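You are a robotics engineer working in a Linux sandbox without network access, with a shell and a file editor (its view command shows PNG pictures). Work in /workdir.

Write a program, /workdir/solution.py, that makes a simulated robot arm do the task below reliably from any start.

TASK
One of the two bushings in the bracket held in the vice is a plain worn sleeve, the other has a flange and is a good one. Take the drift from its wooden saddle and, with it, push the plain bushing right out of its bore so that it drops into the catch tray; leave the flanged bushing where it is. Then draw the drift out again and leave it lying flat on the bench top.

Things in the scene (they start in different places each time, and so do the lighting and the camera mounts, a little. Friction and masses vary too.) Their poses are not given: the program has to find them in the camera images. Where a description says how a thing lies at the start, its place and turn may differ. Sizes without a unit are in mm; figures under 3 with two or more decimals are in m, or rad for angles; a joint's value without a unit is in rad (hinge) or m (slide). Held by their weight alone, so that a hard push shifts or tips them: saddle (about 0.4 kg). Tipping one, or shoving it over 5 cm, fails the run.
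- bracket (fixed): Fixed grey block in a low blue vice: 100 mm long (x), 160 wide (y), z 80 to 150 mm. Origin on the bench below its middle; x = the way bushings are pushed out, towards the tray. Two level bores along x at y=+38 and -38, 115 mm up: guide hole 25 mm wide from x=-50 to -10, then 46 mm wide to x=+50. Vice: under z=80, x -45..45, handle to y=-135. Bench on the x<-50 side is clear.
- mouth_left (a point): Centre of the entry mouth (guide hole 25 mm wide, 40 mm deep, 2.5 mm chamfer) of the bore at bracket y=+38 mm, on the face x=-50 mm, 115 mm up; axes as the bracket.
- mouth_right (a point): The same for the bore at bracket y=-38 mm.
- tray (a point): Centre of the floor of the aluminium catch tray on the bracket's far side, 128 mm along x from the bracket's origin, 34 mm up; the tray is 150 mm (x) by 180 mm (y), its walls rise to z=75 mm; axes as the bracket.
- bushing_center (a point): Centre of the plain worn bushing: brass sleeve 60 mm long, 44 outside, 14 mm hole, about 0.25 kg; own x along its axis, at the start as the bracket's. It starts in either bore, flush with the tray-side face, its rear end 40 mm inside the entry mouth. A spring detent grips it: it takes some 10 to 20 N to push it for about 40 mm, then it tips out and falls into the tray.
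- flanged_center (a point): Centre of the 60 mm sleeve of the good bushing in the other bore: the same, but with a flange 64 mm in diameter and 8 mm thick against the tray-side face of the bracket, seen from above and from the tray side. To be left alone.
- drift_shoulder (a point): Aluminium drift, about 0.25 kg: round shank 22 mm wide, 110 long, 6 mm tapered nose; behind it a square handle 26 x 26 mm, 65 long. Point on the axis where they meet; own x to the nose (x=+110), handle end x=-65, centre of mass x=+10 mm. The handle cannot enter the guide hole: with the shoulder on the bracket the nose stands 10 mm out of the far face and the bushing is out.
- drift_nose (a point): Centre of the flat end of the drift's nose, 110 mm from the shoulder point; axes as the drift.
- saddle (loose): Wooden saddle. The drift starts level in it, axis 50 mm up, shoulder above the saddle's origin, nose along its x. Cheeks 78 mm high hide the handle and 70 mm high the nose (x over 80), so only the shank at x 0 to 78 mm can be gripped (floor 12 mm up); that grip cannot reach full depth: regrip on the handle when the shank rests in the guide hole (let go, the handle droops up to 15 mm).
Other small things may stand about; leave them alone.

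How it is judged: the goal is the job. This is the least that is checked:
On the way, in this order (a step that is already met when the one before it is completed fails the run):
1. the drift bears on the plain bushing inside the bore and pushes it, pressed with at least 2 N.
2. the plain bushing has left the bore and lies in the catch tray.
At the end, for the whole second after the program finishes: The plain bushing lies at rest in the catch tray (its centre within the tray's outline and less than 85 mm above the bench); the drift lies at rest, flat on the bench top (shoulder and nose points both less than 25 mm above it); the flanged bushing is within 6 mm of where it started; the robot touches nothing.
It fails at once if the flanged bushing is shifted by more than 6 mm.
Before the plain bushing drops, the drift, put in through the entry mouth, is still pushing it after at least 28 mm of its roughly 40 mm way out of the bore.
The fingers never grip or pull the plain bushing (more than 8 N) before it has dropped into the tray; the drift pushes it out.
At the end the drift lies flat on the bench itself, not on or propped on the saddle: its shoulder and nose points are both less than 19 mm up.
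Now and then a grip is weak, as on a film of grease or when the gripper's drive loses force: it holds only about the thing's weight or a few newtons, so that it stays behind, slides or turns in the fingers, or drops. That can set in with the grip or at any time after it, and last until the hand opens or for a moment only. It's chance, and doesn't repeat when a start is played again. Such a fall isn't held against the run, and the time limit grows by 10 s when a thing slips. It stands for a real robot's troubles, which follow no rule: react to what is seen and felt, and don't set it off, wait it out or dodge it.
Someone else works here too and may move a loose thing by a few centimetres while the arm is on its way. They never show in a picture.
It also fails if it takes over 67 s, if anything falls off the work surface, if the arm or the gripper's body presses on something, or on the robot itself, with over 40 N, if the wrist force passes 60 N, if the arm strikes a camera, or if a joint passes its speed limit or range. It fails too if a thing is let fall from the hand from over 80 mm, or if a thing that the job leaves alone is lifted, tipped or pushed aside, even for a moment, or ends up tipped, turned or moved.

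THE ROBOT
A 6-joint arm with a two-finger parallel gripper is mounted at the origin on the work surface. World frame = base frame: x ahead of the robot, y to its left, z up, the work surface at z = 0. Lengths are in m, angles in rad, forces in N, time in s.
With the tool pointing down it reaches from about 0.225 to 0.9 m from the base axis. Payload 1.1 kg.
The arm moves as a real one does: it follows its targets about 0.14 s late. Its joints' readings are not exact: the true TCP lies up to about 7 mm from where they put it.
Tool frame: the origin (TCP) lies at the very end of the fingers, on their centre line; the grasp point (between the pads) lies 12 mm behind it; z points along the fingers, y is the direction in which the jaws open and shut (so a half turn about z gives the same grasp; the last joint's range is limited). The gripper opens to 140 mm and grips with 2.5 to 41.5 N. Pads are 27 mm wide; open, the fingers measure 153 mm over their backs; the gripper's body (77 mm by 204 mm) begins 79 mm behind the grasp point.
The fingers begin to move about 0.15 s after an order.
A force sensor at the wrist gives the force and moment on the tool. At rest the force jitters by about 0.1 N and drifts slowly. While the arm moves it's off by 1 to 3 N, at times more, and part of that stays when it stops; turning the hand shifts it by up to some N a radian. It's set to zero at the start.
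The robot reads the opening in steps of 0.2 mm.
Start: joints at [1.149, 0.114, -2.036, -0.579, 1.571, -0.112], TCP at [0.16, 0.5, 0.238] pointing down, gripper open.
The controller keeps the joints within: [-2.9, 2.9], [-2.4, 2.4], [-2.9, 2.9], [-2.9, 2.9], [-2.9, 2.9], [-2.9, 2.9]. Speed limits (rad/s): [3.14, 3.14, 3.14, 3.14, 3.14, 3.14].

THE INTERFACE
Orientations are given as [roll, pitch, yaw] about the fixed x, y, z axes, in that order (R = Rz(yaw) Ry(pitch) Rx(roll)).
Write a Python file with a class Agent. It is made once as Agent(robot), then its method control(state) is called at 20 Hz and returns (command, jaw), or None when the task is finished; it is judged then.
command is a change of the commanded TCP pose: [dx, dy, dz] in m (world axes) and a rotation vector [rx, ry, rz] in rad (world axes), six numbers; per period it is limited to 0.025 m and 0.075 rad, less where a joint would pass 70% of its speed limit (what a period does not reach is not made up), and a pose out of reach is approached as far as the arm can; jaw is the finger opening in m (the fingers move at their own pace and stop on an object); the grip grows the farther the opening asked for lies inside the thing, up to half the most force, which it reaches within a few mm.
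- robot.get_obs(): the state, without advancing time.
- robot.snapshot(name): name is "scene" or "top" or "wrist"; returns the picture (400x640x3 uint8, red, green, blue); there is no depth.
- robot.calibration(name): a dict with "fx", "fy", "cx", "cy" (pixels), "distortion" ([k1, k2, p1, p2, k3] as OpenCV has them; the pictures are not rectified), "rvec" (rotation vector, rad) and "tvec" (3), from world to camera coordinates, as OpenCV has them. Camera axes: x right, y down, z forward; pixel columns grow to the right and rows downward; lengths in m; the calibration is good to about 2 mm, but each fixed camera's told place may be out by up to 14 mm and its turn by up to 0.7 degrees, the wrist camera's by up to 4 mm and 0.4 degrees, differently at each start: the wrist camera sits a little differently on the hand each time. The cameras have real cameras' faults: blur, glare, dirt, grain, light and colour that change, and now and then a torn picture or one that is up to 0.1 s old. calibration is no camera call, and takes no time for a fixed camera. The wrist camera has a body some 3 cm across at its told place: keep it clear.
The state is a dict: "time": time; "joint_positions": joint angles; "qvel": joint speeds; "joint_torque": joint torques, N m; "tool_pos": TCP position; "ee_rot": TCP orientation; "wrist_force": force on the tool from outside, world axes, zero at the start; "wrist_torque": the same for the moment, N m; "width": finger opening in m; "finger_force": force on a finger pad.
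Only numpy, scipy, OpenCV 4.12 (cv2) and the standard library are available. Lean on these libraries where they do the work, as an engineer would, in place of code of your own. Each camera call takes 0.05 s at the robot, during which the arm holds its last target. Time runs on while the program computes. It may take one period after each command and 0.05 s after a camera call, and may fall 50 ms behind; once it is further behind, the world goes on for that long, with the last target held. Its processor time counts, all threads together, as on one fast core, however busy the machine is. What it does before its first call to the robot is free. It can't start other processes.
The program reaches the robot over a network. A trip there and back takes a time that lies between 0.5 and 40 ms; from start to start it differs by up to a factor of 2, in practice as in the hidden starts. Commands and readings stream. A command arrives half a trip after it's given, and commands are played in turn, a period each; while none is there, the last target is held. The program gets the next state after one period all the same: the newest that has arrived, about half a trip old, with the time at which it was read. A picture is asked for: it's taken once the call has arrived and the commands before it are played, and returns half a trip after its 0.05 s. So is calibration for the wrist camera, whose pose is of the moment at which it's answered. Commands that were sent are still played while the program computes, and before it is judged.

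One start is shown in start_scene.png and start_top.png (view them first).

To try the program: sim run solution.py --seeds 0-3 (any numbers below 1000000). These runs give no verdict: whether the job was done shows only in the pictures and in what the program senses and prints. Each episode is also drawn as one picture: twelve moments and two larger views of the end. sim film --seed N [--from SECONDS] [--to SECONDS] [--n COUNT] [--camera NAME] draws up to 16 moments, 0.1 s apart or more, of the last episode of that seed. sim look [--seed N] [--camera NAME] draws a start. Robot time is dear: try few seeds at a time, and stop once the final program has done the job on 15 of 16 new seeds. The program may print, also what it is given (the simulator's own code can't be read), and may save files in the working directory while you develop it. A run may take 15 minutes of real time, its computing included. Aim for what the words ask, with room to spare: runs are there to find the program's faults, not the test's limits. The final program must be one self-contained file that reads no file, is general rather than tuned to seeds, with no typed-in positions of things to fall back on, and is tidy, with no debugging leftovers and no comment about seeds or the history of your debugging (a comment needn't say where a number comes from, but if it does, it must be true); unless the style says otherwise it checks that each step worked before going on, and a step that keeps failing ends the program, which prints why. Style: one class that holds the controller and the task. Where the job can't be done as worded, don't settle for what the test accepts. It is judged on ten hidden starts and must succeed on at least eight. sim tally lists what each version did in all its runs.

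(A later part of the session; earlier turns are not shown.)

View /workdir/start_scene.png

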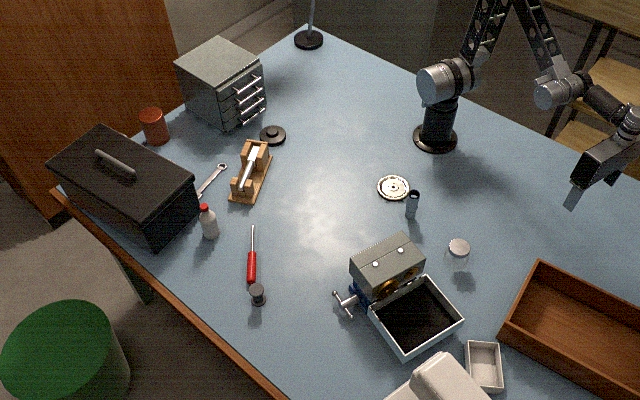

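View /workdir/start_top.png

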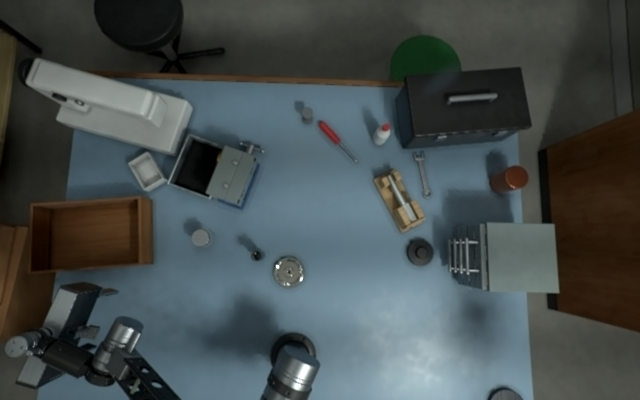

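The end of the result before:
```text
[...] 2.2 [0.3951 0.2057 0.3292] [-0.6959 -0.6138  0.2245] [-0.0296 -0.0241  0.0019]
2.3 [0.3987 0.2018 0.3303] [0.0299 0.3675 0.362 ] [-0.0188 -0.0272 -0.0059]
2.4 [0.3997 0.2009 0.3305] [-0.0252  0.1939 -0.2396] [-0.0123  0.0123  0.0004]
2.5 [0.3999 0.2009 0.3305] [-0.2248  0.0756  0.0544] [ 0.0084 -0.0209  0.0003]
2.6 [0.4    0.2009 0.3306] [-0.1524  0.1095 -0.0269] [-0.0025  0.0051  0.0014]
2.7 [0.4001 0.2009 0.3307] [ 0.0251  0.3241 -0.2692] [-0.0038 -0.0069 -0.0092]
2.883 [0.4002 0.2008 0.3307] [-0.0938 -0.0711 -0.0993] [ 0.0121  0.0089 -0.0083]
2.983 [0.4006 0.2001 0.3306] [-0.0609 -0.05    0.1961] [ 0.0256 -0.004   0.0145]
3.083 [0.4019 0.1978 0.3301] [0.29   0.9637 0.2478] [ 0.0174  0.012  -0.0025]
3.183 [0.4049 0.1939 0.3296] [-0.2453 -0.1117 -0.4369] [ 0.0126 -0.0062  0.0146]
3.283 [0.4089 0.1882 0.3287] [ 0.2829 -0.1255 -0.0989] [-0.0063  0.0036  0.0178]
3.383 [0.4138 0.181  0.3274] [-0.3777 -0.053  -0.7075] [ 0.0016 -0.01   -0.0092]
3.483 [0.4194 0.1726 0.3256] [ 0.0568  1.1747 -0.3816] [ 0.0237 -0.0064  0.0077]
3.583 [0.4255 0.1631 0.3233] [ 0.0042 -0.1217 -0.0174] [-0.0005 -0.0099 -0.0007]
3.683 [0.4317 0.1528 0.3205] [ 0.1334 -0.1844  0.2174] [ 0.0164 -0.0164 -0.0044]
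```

```bash
cd /workdir; cat > util.py <<'E'
import cv2,numpy as np,pickle
def proj(c,P):
    K=np.array([[c['fx'],0,c['cx']],[0,c['fy'],c['cy']],[0,0,1]])
    return cv2.projectPoints(np.asarray(P,float).reshape(-1,3),np.array(c['rvec'],float),np.array(c['tvec'],float),K,np.array(c['distortion'],float))[0].reshape(-1,2)
def ortho(im,c,z,x0=0.15,x1=0.9,y0=-0.5,y1=0.5,res=0.0025):
    X,Y=np.meshgrid(np.arange(x0,x1,res),np.arange(y1,y0,-res))
    uv=proj(c,np.stack([X,Y,X*0+z],-1)).reshape(*X.shape,2).astype(np.float32)
    return cv2.remap(im,uv,None,cv2.INTER_LINEAR)
def grid(I,n,f):
    I=list(I)
    while len(I)%n: I.append(I[0]*0)
    cv2.imwrite(f,np.vstack([np.hstack(I[i:i+n]) for i in range(0,len(I),n)])[:,:,::-1])
E
python3 -c "
from util import *
F=[pickle.load(open(f'd/f{s}.pkl','rb')) for s in range(20)]
grid([ortho(*f['top'],0.05) for f in F],5,'a.png')
grid([f['wrist'][0][200:,:][::2,::2] for f in F],4,'b.png')
"
```

View /workdir/a.png

View /workdir/b.png

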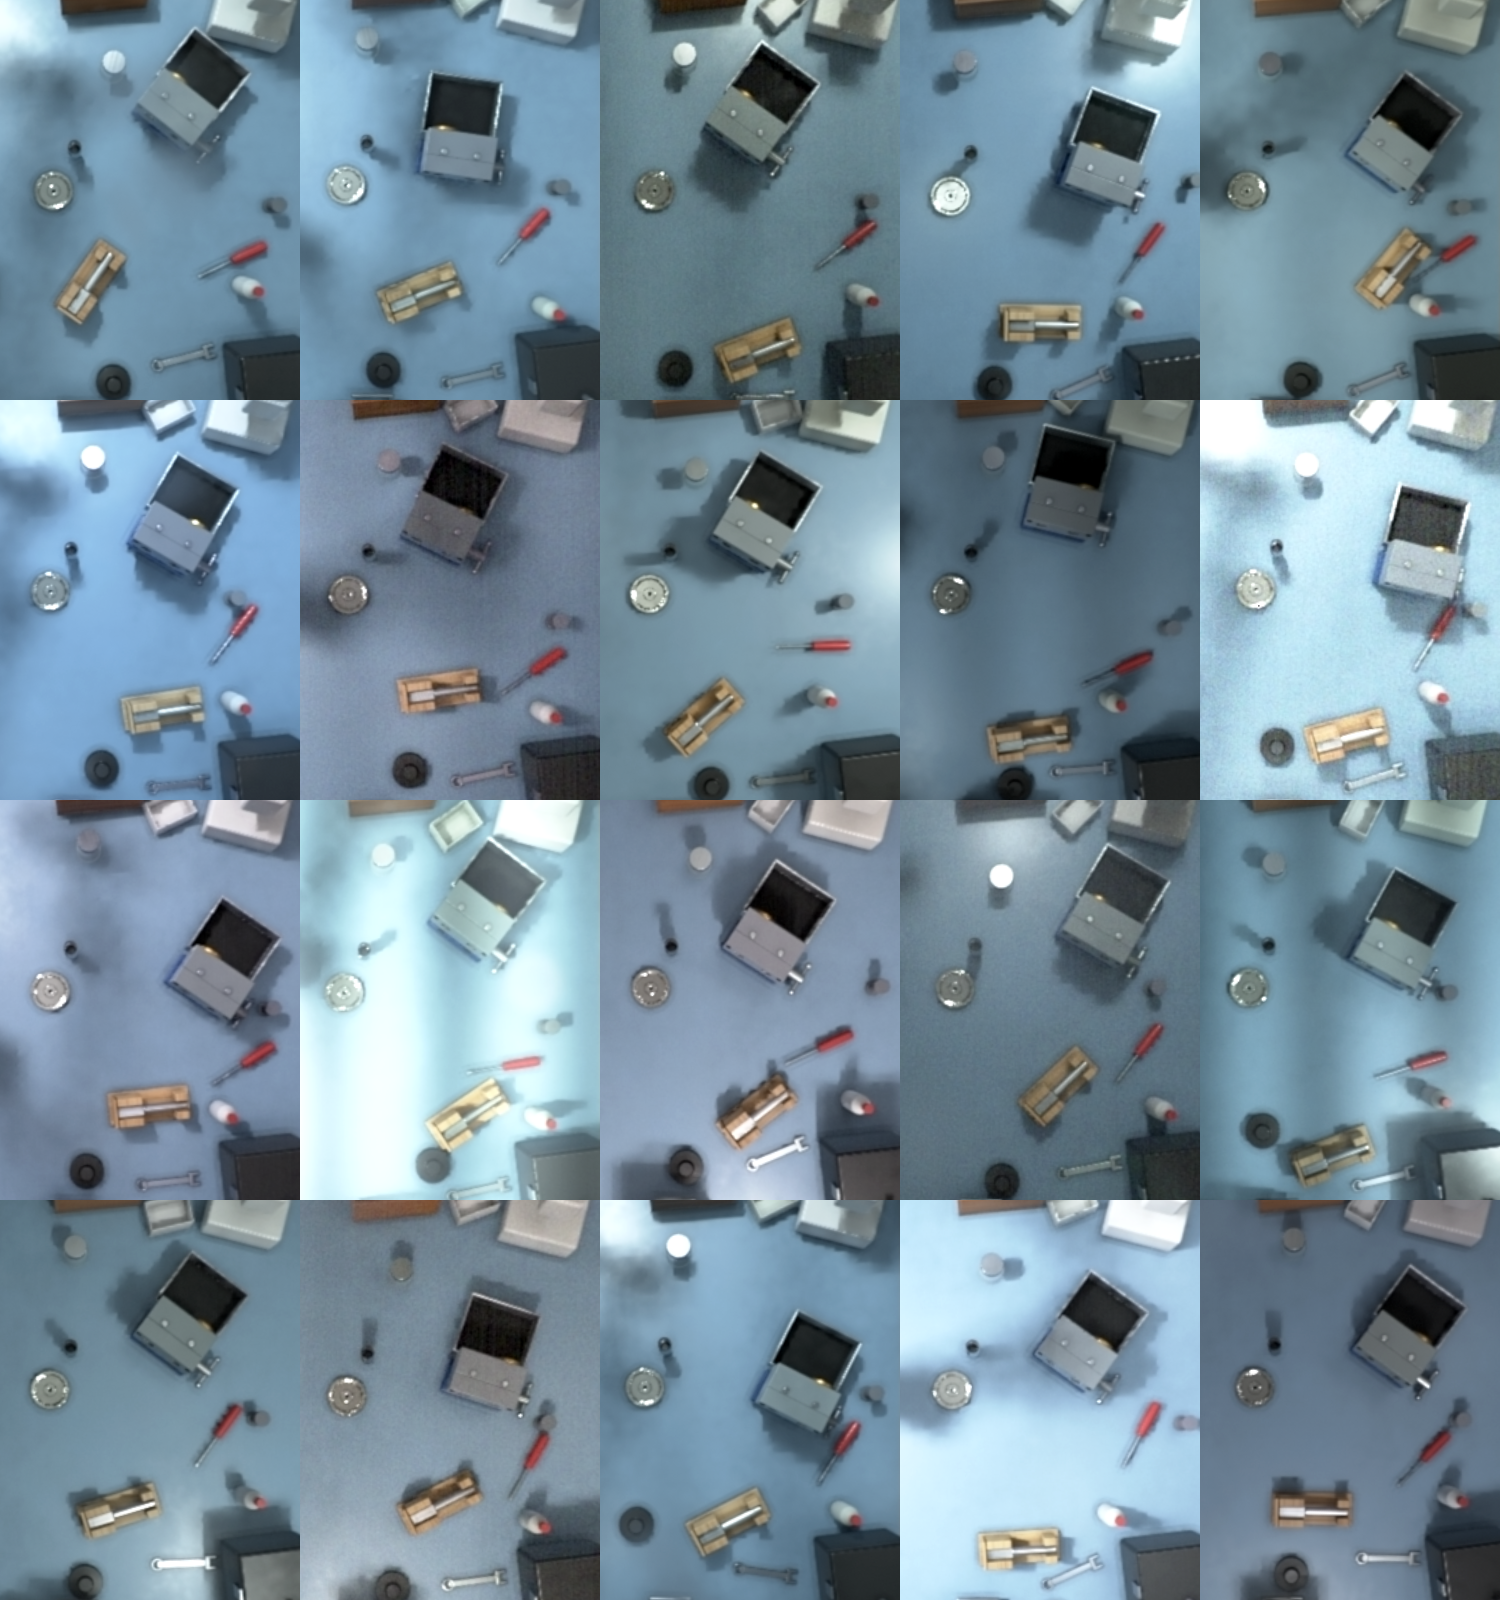

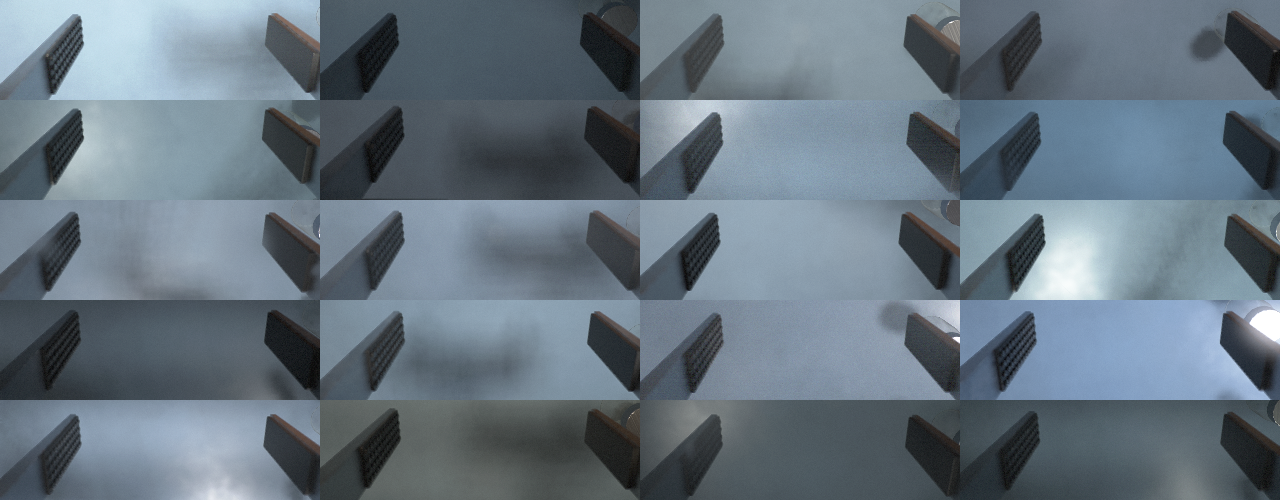

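```bash
cd /workdir; cat > coarse.py <<'E'
from util import *
import time
RES=0.005
def plan(im,c,z):
    X,Y=np.meshgrid(np.arange(0.1,0.95,RES),np.arange(-0.6,0.6,RES))
    uv=proj(c,np.stack([X,Y,X*0+z],-1)).reshape(*X.shape,2).astype(np.float32)
    return cv2.remap(cv2.GaussianBlur(im,(0,0),0.8),uv,None,cv2.INTER_LINEAR,borderMode=cv2.BORDER_REPLICATE).astype(np.float32),X,Y
def find_rect(f,X,Y,L,W,band=0.025):
    n=int(np.hypot(L/2+band,W/2+band)/RES)+1
    u,v=np.meshgrid(*[np.arange(-n,n+1)*RES]*2); best=(-9,)
    for a in np.radians(np.arange(0,180,5)):
        d=np.maximum(abs(u*np.cos(a)+v*np.sin(a))-L/2,abs(v*np.cos(a)-u*np.sin(a))-W/2)
        ins=(d<0).astype(np.float32); out=((d>=0)&(d<band)).astype(np.float32)
        s=cv2.filter2D(f,-1,ins/ins.sum()-out/out.sum())
        k=s.argmax()
        if s.flat[k]>best[0]: best=(s.flat[k],X.flat[k],Y.flat[k],a)
    return best
def coarse(im,c):
    o,X,Y=plan(im,c,0.06); g=np.log(o.mean(2)+10)
    t=find_rect(-g,X,Y,0.125,0.17,0.015)
    o,X,Y=plan(im,c,0.04); w=(o[...,0]+o[...,1]-2*o[...,2])/(o.sum(2)+30)
    s=find_rect(np.clip(w-np.median(w),0,0.25),X,Y,0.21,0.085)
    return t,s
if __name__=='__main__':
    I=[]
    for k in range(20):
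        f=pickle.load(open(f'd/f{k}.pkl','rb')); t0=time.process_time(); t,s=coarse(*f['top']); print(k,np.round(t,3),np.round(s,3),time.process_time()-t0)
        im=f['top'][0].copy()
        for (sc,x,y,a),L,W,z in((t,.125,.17,.06),(s,.21,.085,.04)):
            P=[[x+i*L/2*np.cos(a)-j*W/2*np.sin(a),y+i*L/2*np.sin(a)+j*W/2*np.cos(a),z] for i,j in((1,1),(1,-1),(-1,-1),(-1,1))]
            cv2.polylines(im,[proj(f['top'][1],P).astype(np.int32)],True,(255,0,0))
        I.append(im[50:320,100:520])
    grid(I,4,'a.png')
E
python3 coarse.py
```

View /workdir/a.png

```text
0 [0.924 0.66  0.325 0.873] [ 0.193  0.375 -0.205  0.96 ] 0.267463762
1 [0.955 0.55  0.235 1.396] [ 0.184  0.45  -0.23   0.436] 0.16526924499999995
2 [1.377 0.58  0.29  0.96 ] [ 0.164  0.545 -0.37   0.349] 0.17093980499999994
3 [1.083 0.685 0.185 1.222] [ 0.184  0.5   -0.305  0.   ] 0.17243304799999992
4 [1.329 0.69  0.215 0.96 ] [ 0.174  0.635 -0.17   0.873] 0.17385629599999985
5 [0.797 0.63  0.265 1.047] [ 0.186  0.555 -0.275  0.175] 0.16683173299999998
6 [1.299 0.555 0.29  1.134] [ 0.185  0.5   -0.225  0.175] 0.169063658
7 [1.275 0.59  0.27  1.047] [ 0.192  0.41  -0.295  0.785] 0.172032446
8 [1.543 0.575 0.35  1.309] [ 0.177  0.475 -0.345  0.175] 0.1710146050000001
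9 [0.871 0.715 0.2   1.309] [ 0.172  0.515 -0.34   0.262] 0.173462577
10 [1.1   0.735 0.155 0.96 ] [ 0.182  0.525 -0.265  0.087] 0.17747899700000014
11 [0.515 0.645 0.3   0.96 ] [ 0.132  0.57  -0.285  0.611] 0.16842606400000015
12 [1.366 0.625 0.24  0.96 ] [ 0.17   0.545 -0.28   0.698] 0.1665579239999997
13 [0.614 0.705 0.285 1.047] [ 0.184  0.545 -0.215  0.785] 0.17757759800000006
14 [0.826 0.68  0.225 1.047] [ 0.158  0.48  -0.39   0.436] 0.1726537480000001
15 [1.056 0.66  0.26  0.96 ] [ 0.165  0.445 -0.275  0.349] 0.16422981299999995
16 [1.229 0.64  0.17  1.222] [ 0.181  0.5   -0.255  0.524] 0.1747891560000001
17 [1.105 0.685 0.12  1.134] [ 0.182  0.47  -0.305  0.524] 0.17979886999999994
18 [1.079 0.655 0.215 0.96 ] [ 0.172  0.45  -0.37   0.087] 0.1682929930000001
19 [1.204 0.7   0.225 0.96 ] [ 0.177  0.43  -0.275  0.   ] 0.16568223199999998
```

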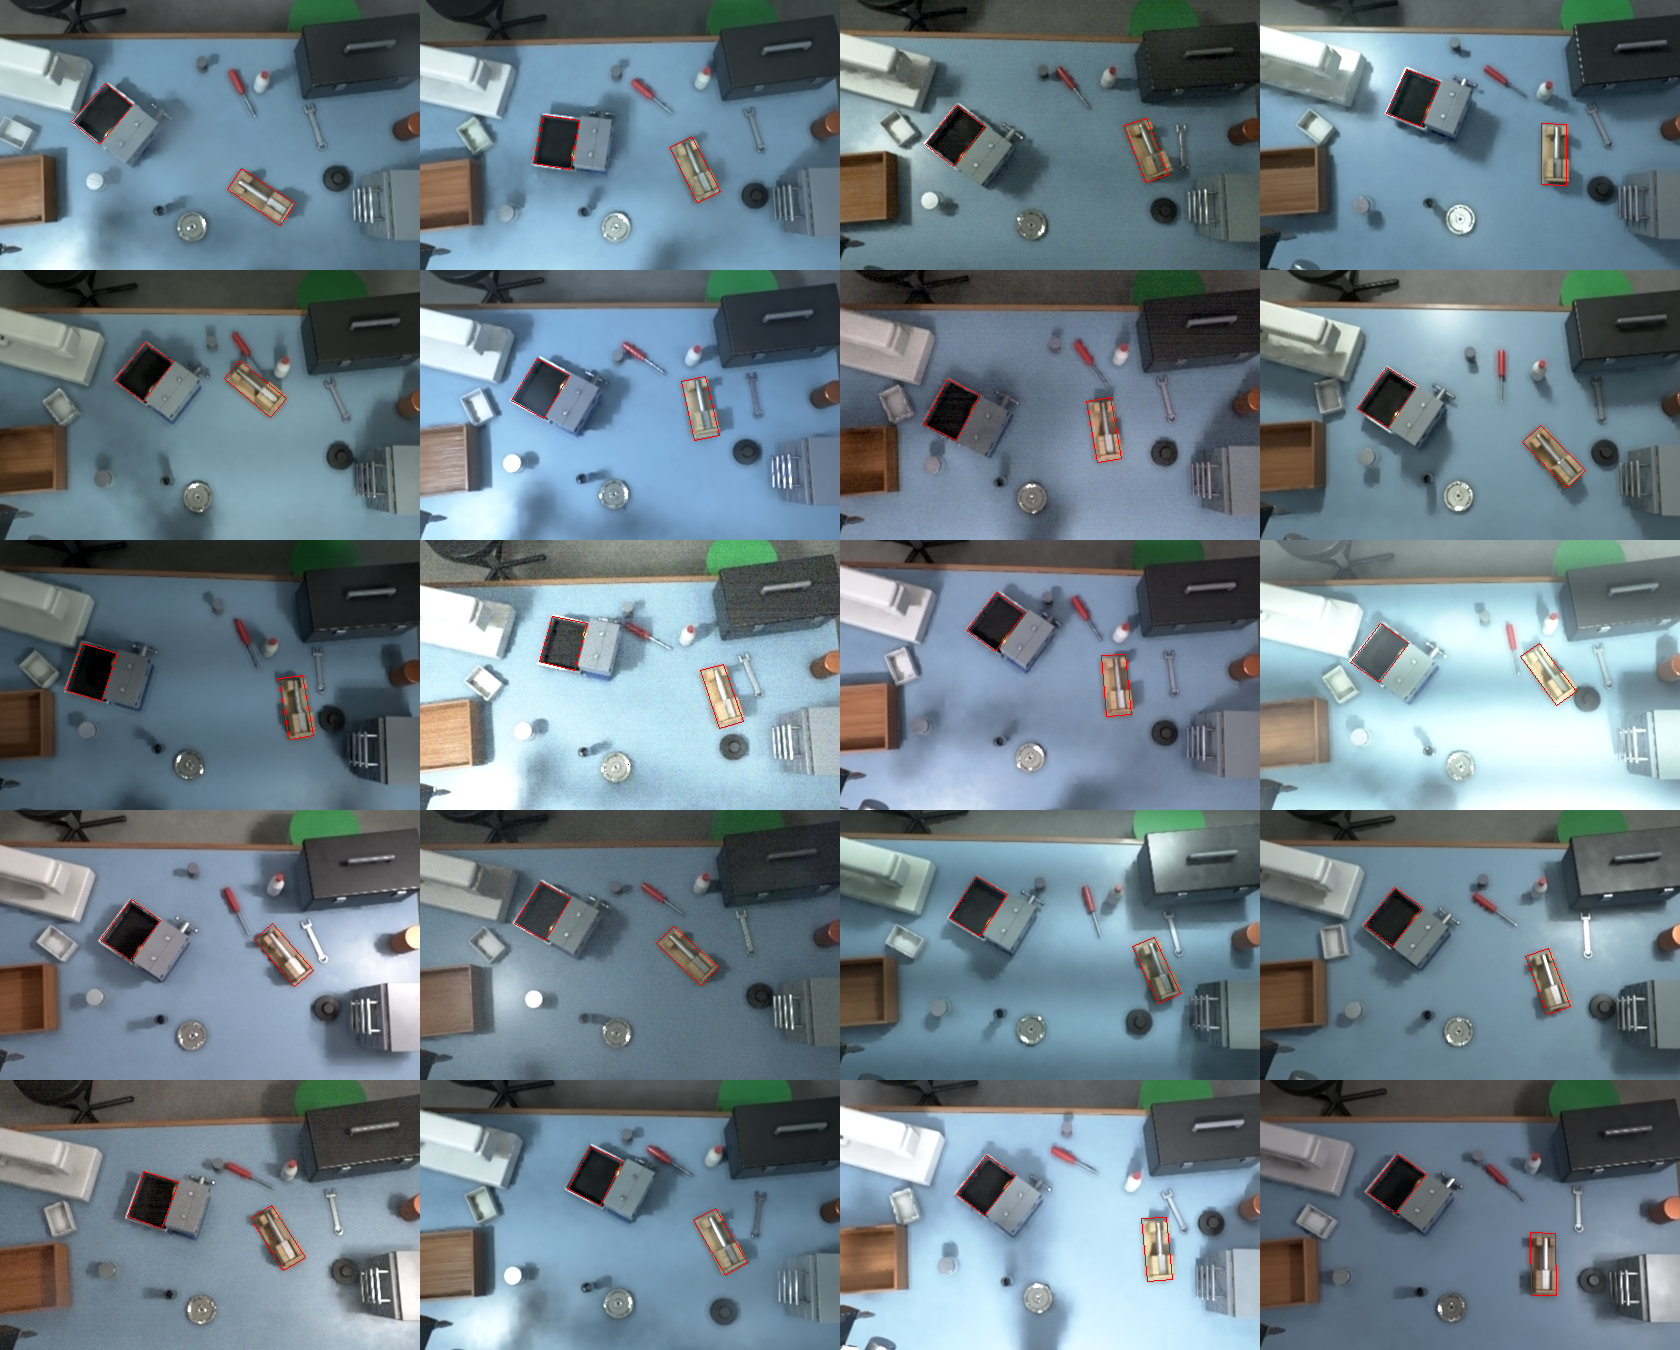

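```bash
cd /workdir; cat > probe3.py <<'E'
import numpy as np, cv2, pickle, time,os,sys
from scipy.spatial.transform import Rotation as Ro
E
sed -n '2,5p' util.py >> probe3.py; sed -n '3,/^if __name__/p' coarse.py | grep -v __name__ >> probe3.py; cat >> probe3.py <<'E'
np.set_printoptions(precision=4,suppress=True,linewidth=160)
class Agent:
    def __init__(s,robot):
        s.r=robot; s.g=s.run(); s.log=[]; s.pics=[]
    def control(s,st):
        s.st=st; s.log.append(st)
        return next(s.g,None)
    def snap(s,n):
        im=s.r.snapshot(n); s.pics.append((n,im,s.r.calibration(n),s.r.get_obs()))
    def go(s,p,R,T,jaw=0.14):
        p0,R0=s.p.copy(),s.R; rv=(R*R0.inv()).as_rotvec(); n=int(T*20)
        for i in range(1,n+1):
            u=i/n; u=u*u*(3-2*u)
            pn=p0+u*(np.array(p)-p0); Rn=Ro.from_rotvec(rv*u)*R0
            c=np.r_[pn-s.p,(Rn*s.R.inv()).as_rotvec()]; s.p,s.R=pn,Rn
            yield c,jaw
        for i in range(9): yield np.zeros(6),jaw
        s.snap('wrist')
    def run(s):
        s.p=np.array(s.st['tool_pos']); s.R=Ro.from_euler('xyz',s.st['ee_rot'])
        for n in ('top','scene','wrist'): s.snap(n)
        t,d=coarse(*s.pics[0][1:3])
        a=t[3]; o=np.array([t[1]-0.135*np.cos(a),t[2]-0.135*np.sin(a),0])
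        def at(o,a,p,pitch=0): return o+Ro.from_euler('z',a).apply(p), Ro.from_euler('xyz',[np.pi,-pitch,a])
        yield from s.go(*at(o,a,[0.03,0,0.28]),2)
        yield from s.go(*at(o,a,[0.0,0,0.21]),1)
        yield from s.go(*at(o,a,[-0.15,0,0.22],0.45),1.5)
        yield from s.go(*at(o,a,[-0.14,0,0.16],0.55),1.0)
        b=d[3] if d[3]<2.3 else d[3]-np.pi; q=np.array([d[1],d[2],0])
        yield from s.go(*at(q,b,[0.04,0,0.20]),2)
        yield from s.go(*at(q,b,[0.03,0,0.13]),1)
        yield from s.go(*at(q,b,[0.0,0.06,0.13]),1)
        yield from s.go(*at(q,b+1.2,[0.0,0,0.14],0.5),1.5)
        k='d/v_%d_%d.pkl'%(time.time()*1000,os.getpid()); pickle.dump((s.log,s.pics,(o,a,q,b)),open(k,'wb')); print(k)
E
cat > ren.py <<'E'
import re,os,sys
t=open('o.txt').read()
for blk in re.split(r'(?m)^(?=seed \d+: )',t)[1:]:
    s=re.match(r'seed (\d+)',blk)[1]; m=re.search(r'd/v_\S+',blk)
    if m: os.rename(m[0],f'd/{sys.argv[1]}{s}.pkl')
E
sim run probe3.py --seeds 0-1 > o.txt; cat o.txt; python3 ren.py v; python3 -c "
from util import *
for k,f in ((0,'a.png'),(1,'b.png')):
    L,P,_=pickle.load(open(f'd/v{k}.pkl','rb')); grid([p[1] for p in P[3:]],2,f)
"
```

View /workdir/a.png

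View /workdir/b.png

```text
seed 0: stopped at 0.00 s: the program stopped with an error, or used up its computing time (0.0 s)
  peaks (forces smoothed over 0.04 s; joint_speed as a share of its limit): {'wrist_N': 0.0, 'joint_speed': 0.0}
  printed:
    Traceback (most recent call last):
      File "/workdir/probe3.py", line 7
        RES=0.005
        ^^^
    IndentationError: expected an indented block after function definition on line 6
seed 1: stopped at 0.00 s: the program stopped with an error, or used up its computing time (0.0 s)
  peaks (forces smoothed over 0.04 s; joint_speed as a share of its limit): {'wrist_N': 0.0, 'joint_speed': 0.0}
  printed:
    Traceback (most recent call last):
      File "/workdir/probe3.py", line 7
        RES=0.005
        ^^^
    IndentationError: expected an indented block after function definition on line 6
2 run
Traceback (most recent call last):
  File "<string>", line 4, in <module>
    L,P,_=pickle.load(open(f'd/v{k}.pkl','rb')); grid([p[1] for p in P[3:]],2,f)
                      ~~~~^^^^^^^^^^^^^^^^^^^^
FileNotFoundError: [Errno 2] No such file or directory: 'd/v0.pkl'
```

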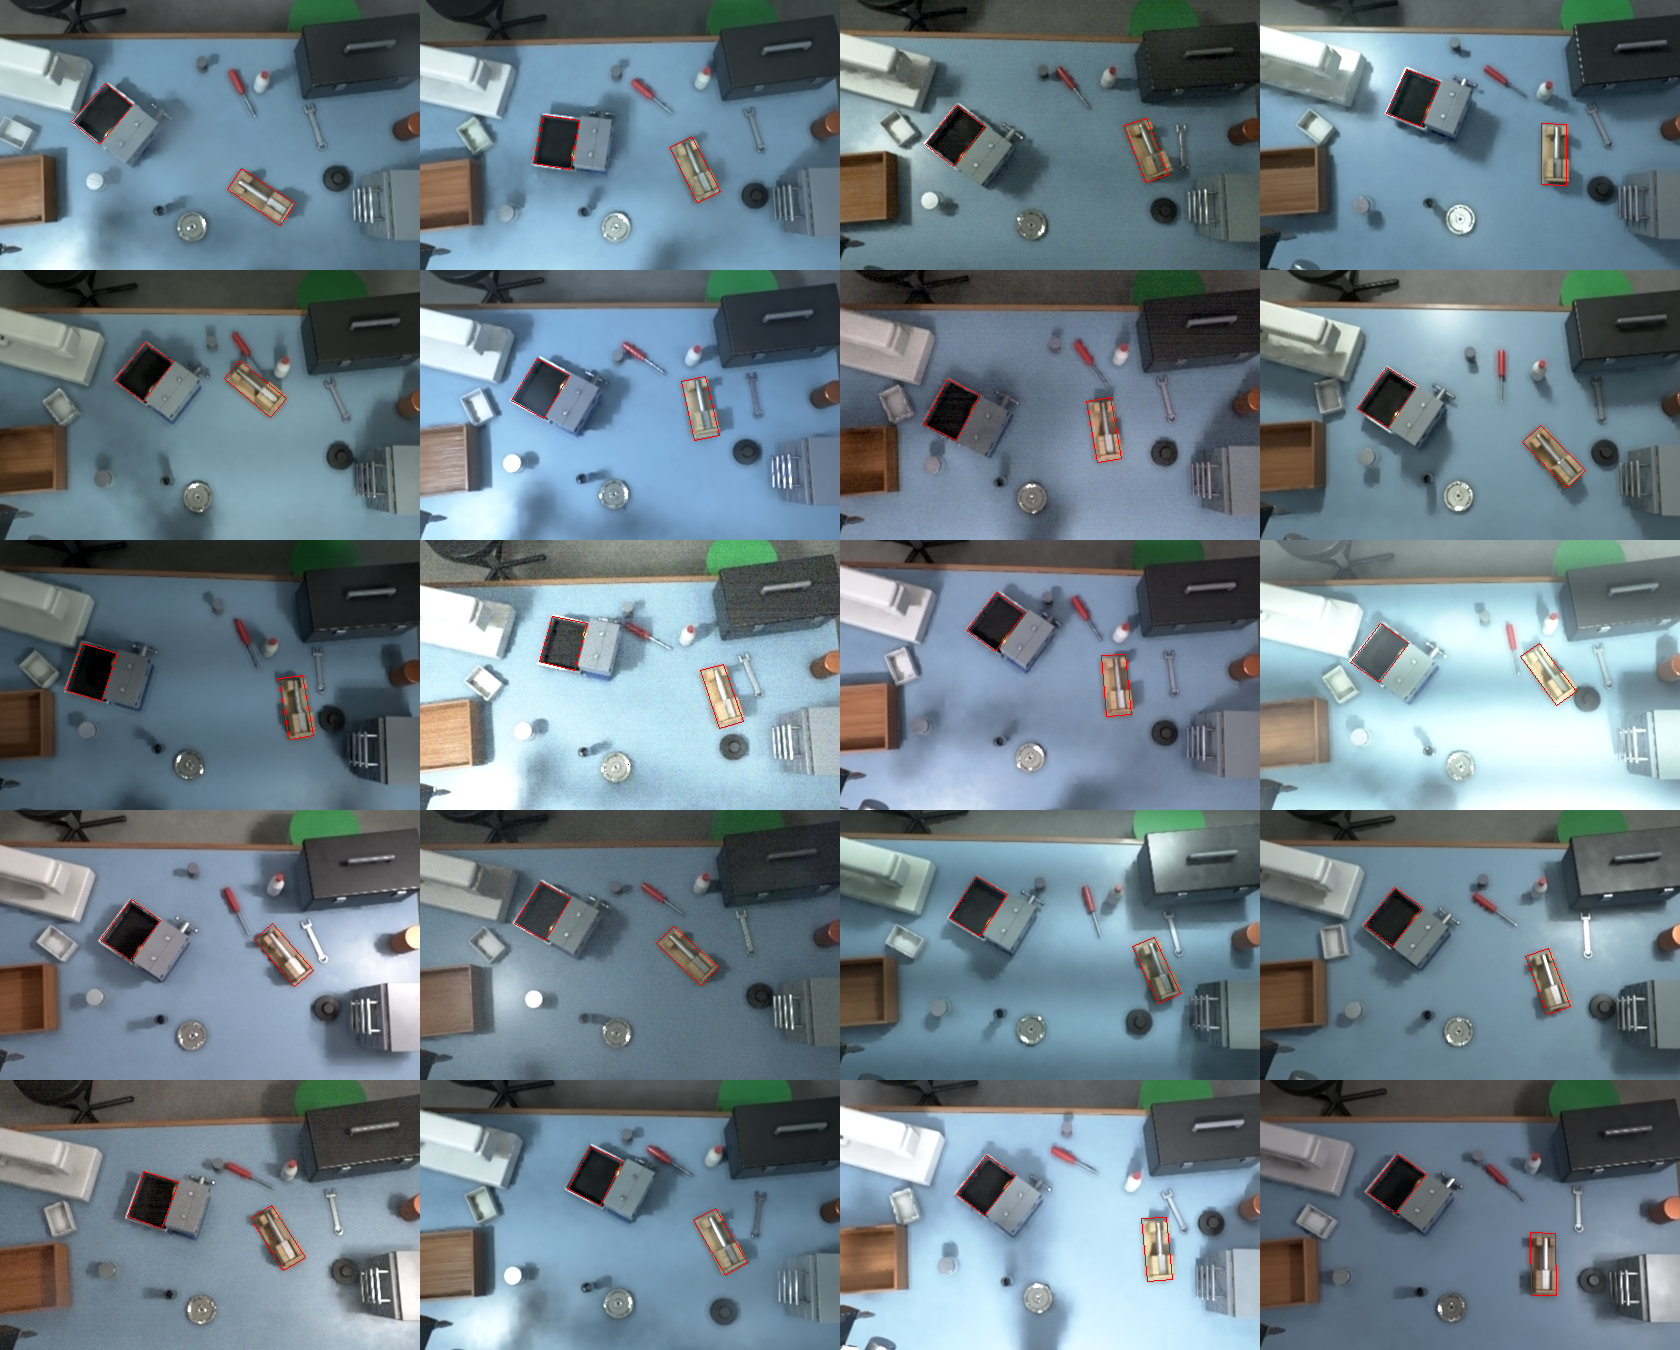

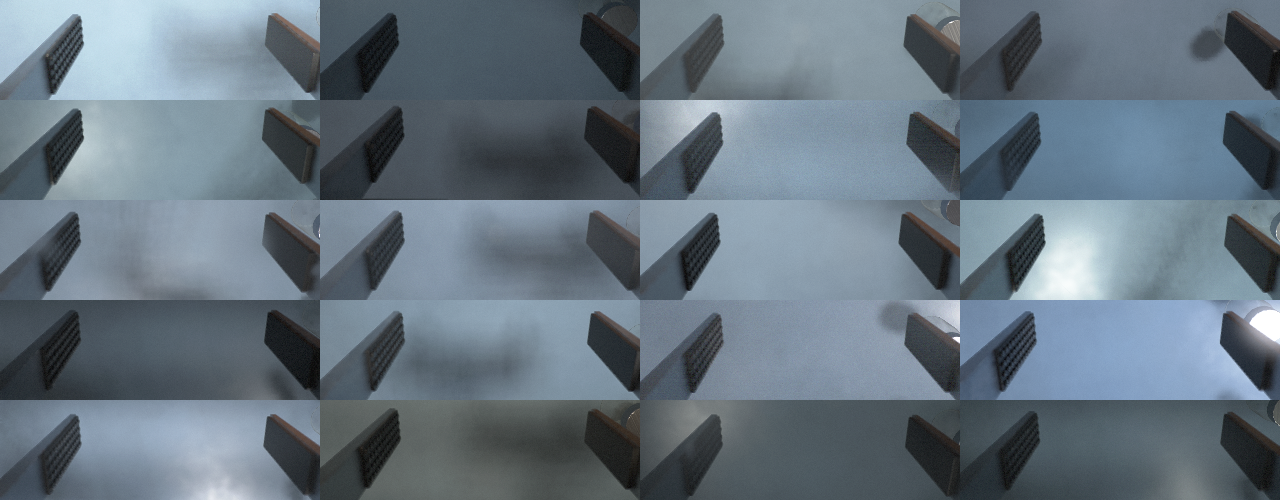

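```bash
cd /workdir; sed -i '6d' probe3.py; python3 -c "import probe3" && sim run probe3.py --seeds 0-1 > o.txt; cat o.txt; python3 ren.py v; python3 -c "
from util import *
for k,f in ((0,'a.png'),(1,'b.png')):
    L,P,_=pickle.load(open(f'd/v{k}.pkl','rb')); grid([p[1] for p in P[3:]],2,f)
"
```

```text
seed 0: ran (16.92 s, 0.17 s of it while the program computed)
  peaks (forces smoothed over 0.04 s; joint_speed as a share of its limit): {'wrist_N': 0.63, 'joint_speed': 0.41}
  printed:
    d/v_1799213906053_5992.pkl
seed 1: ran (16.88 s, 0.17 s of it while the program computed)
  peaks (forces smoothed over 0.04 s; joint_speed as a share of its limit): {'wrist_N': 0.66, 'joint_speed': 0.47}
  printed:
    d/v_1799213906342_5994.pkl
seed 0 drawn, picture: /workdir/pics/film_25_0.png
seed 1 drawn, picture: /workdir/pics/film_25_1.png
2 run
```

View /workdir/a.png

View /workdir/b.png

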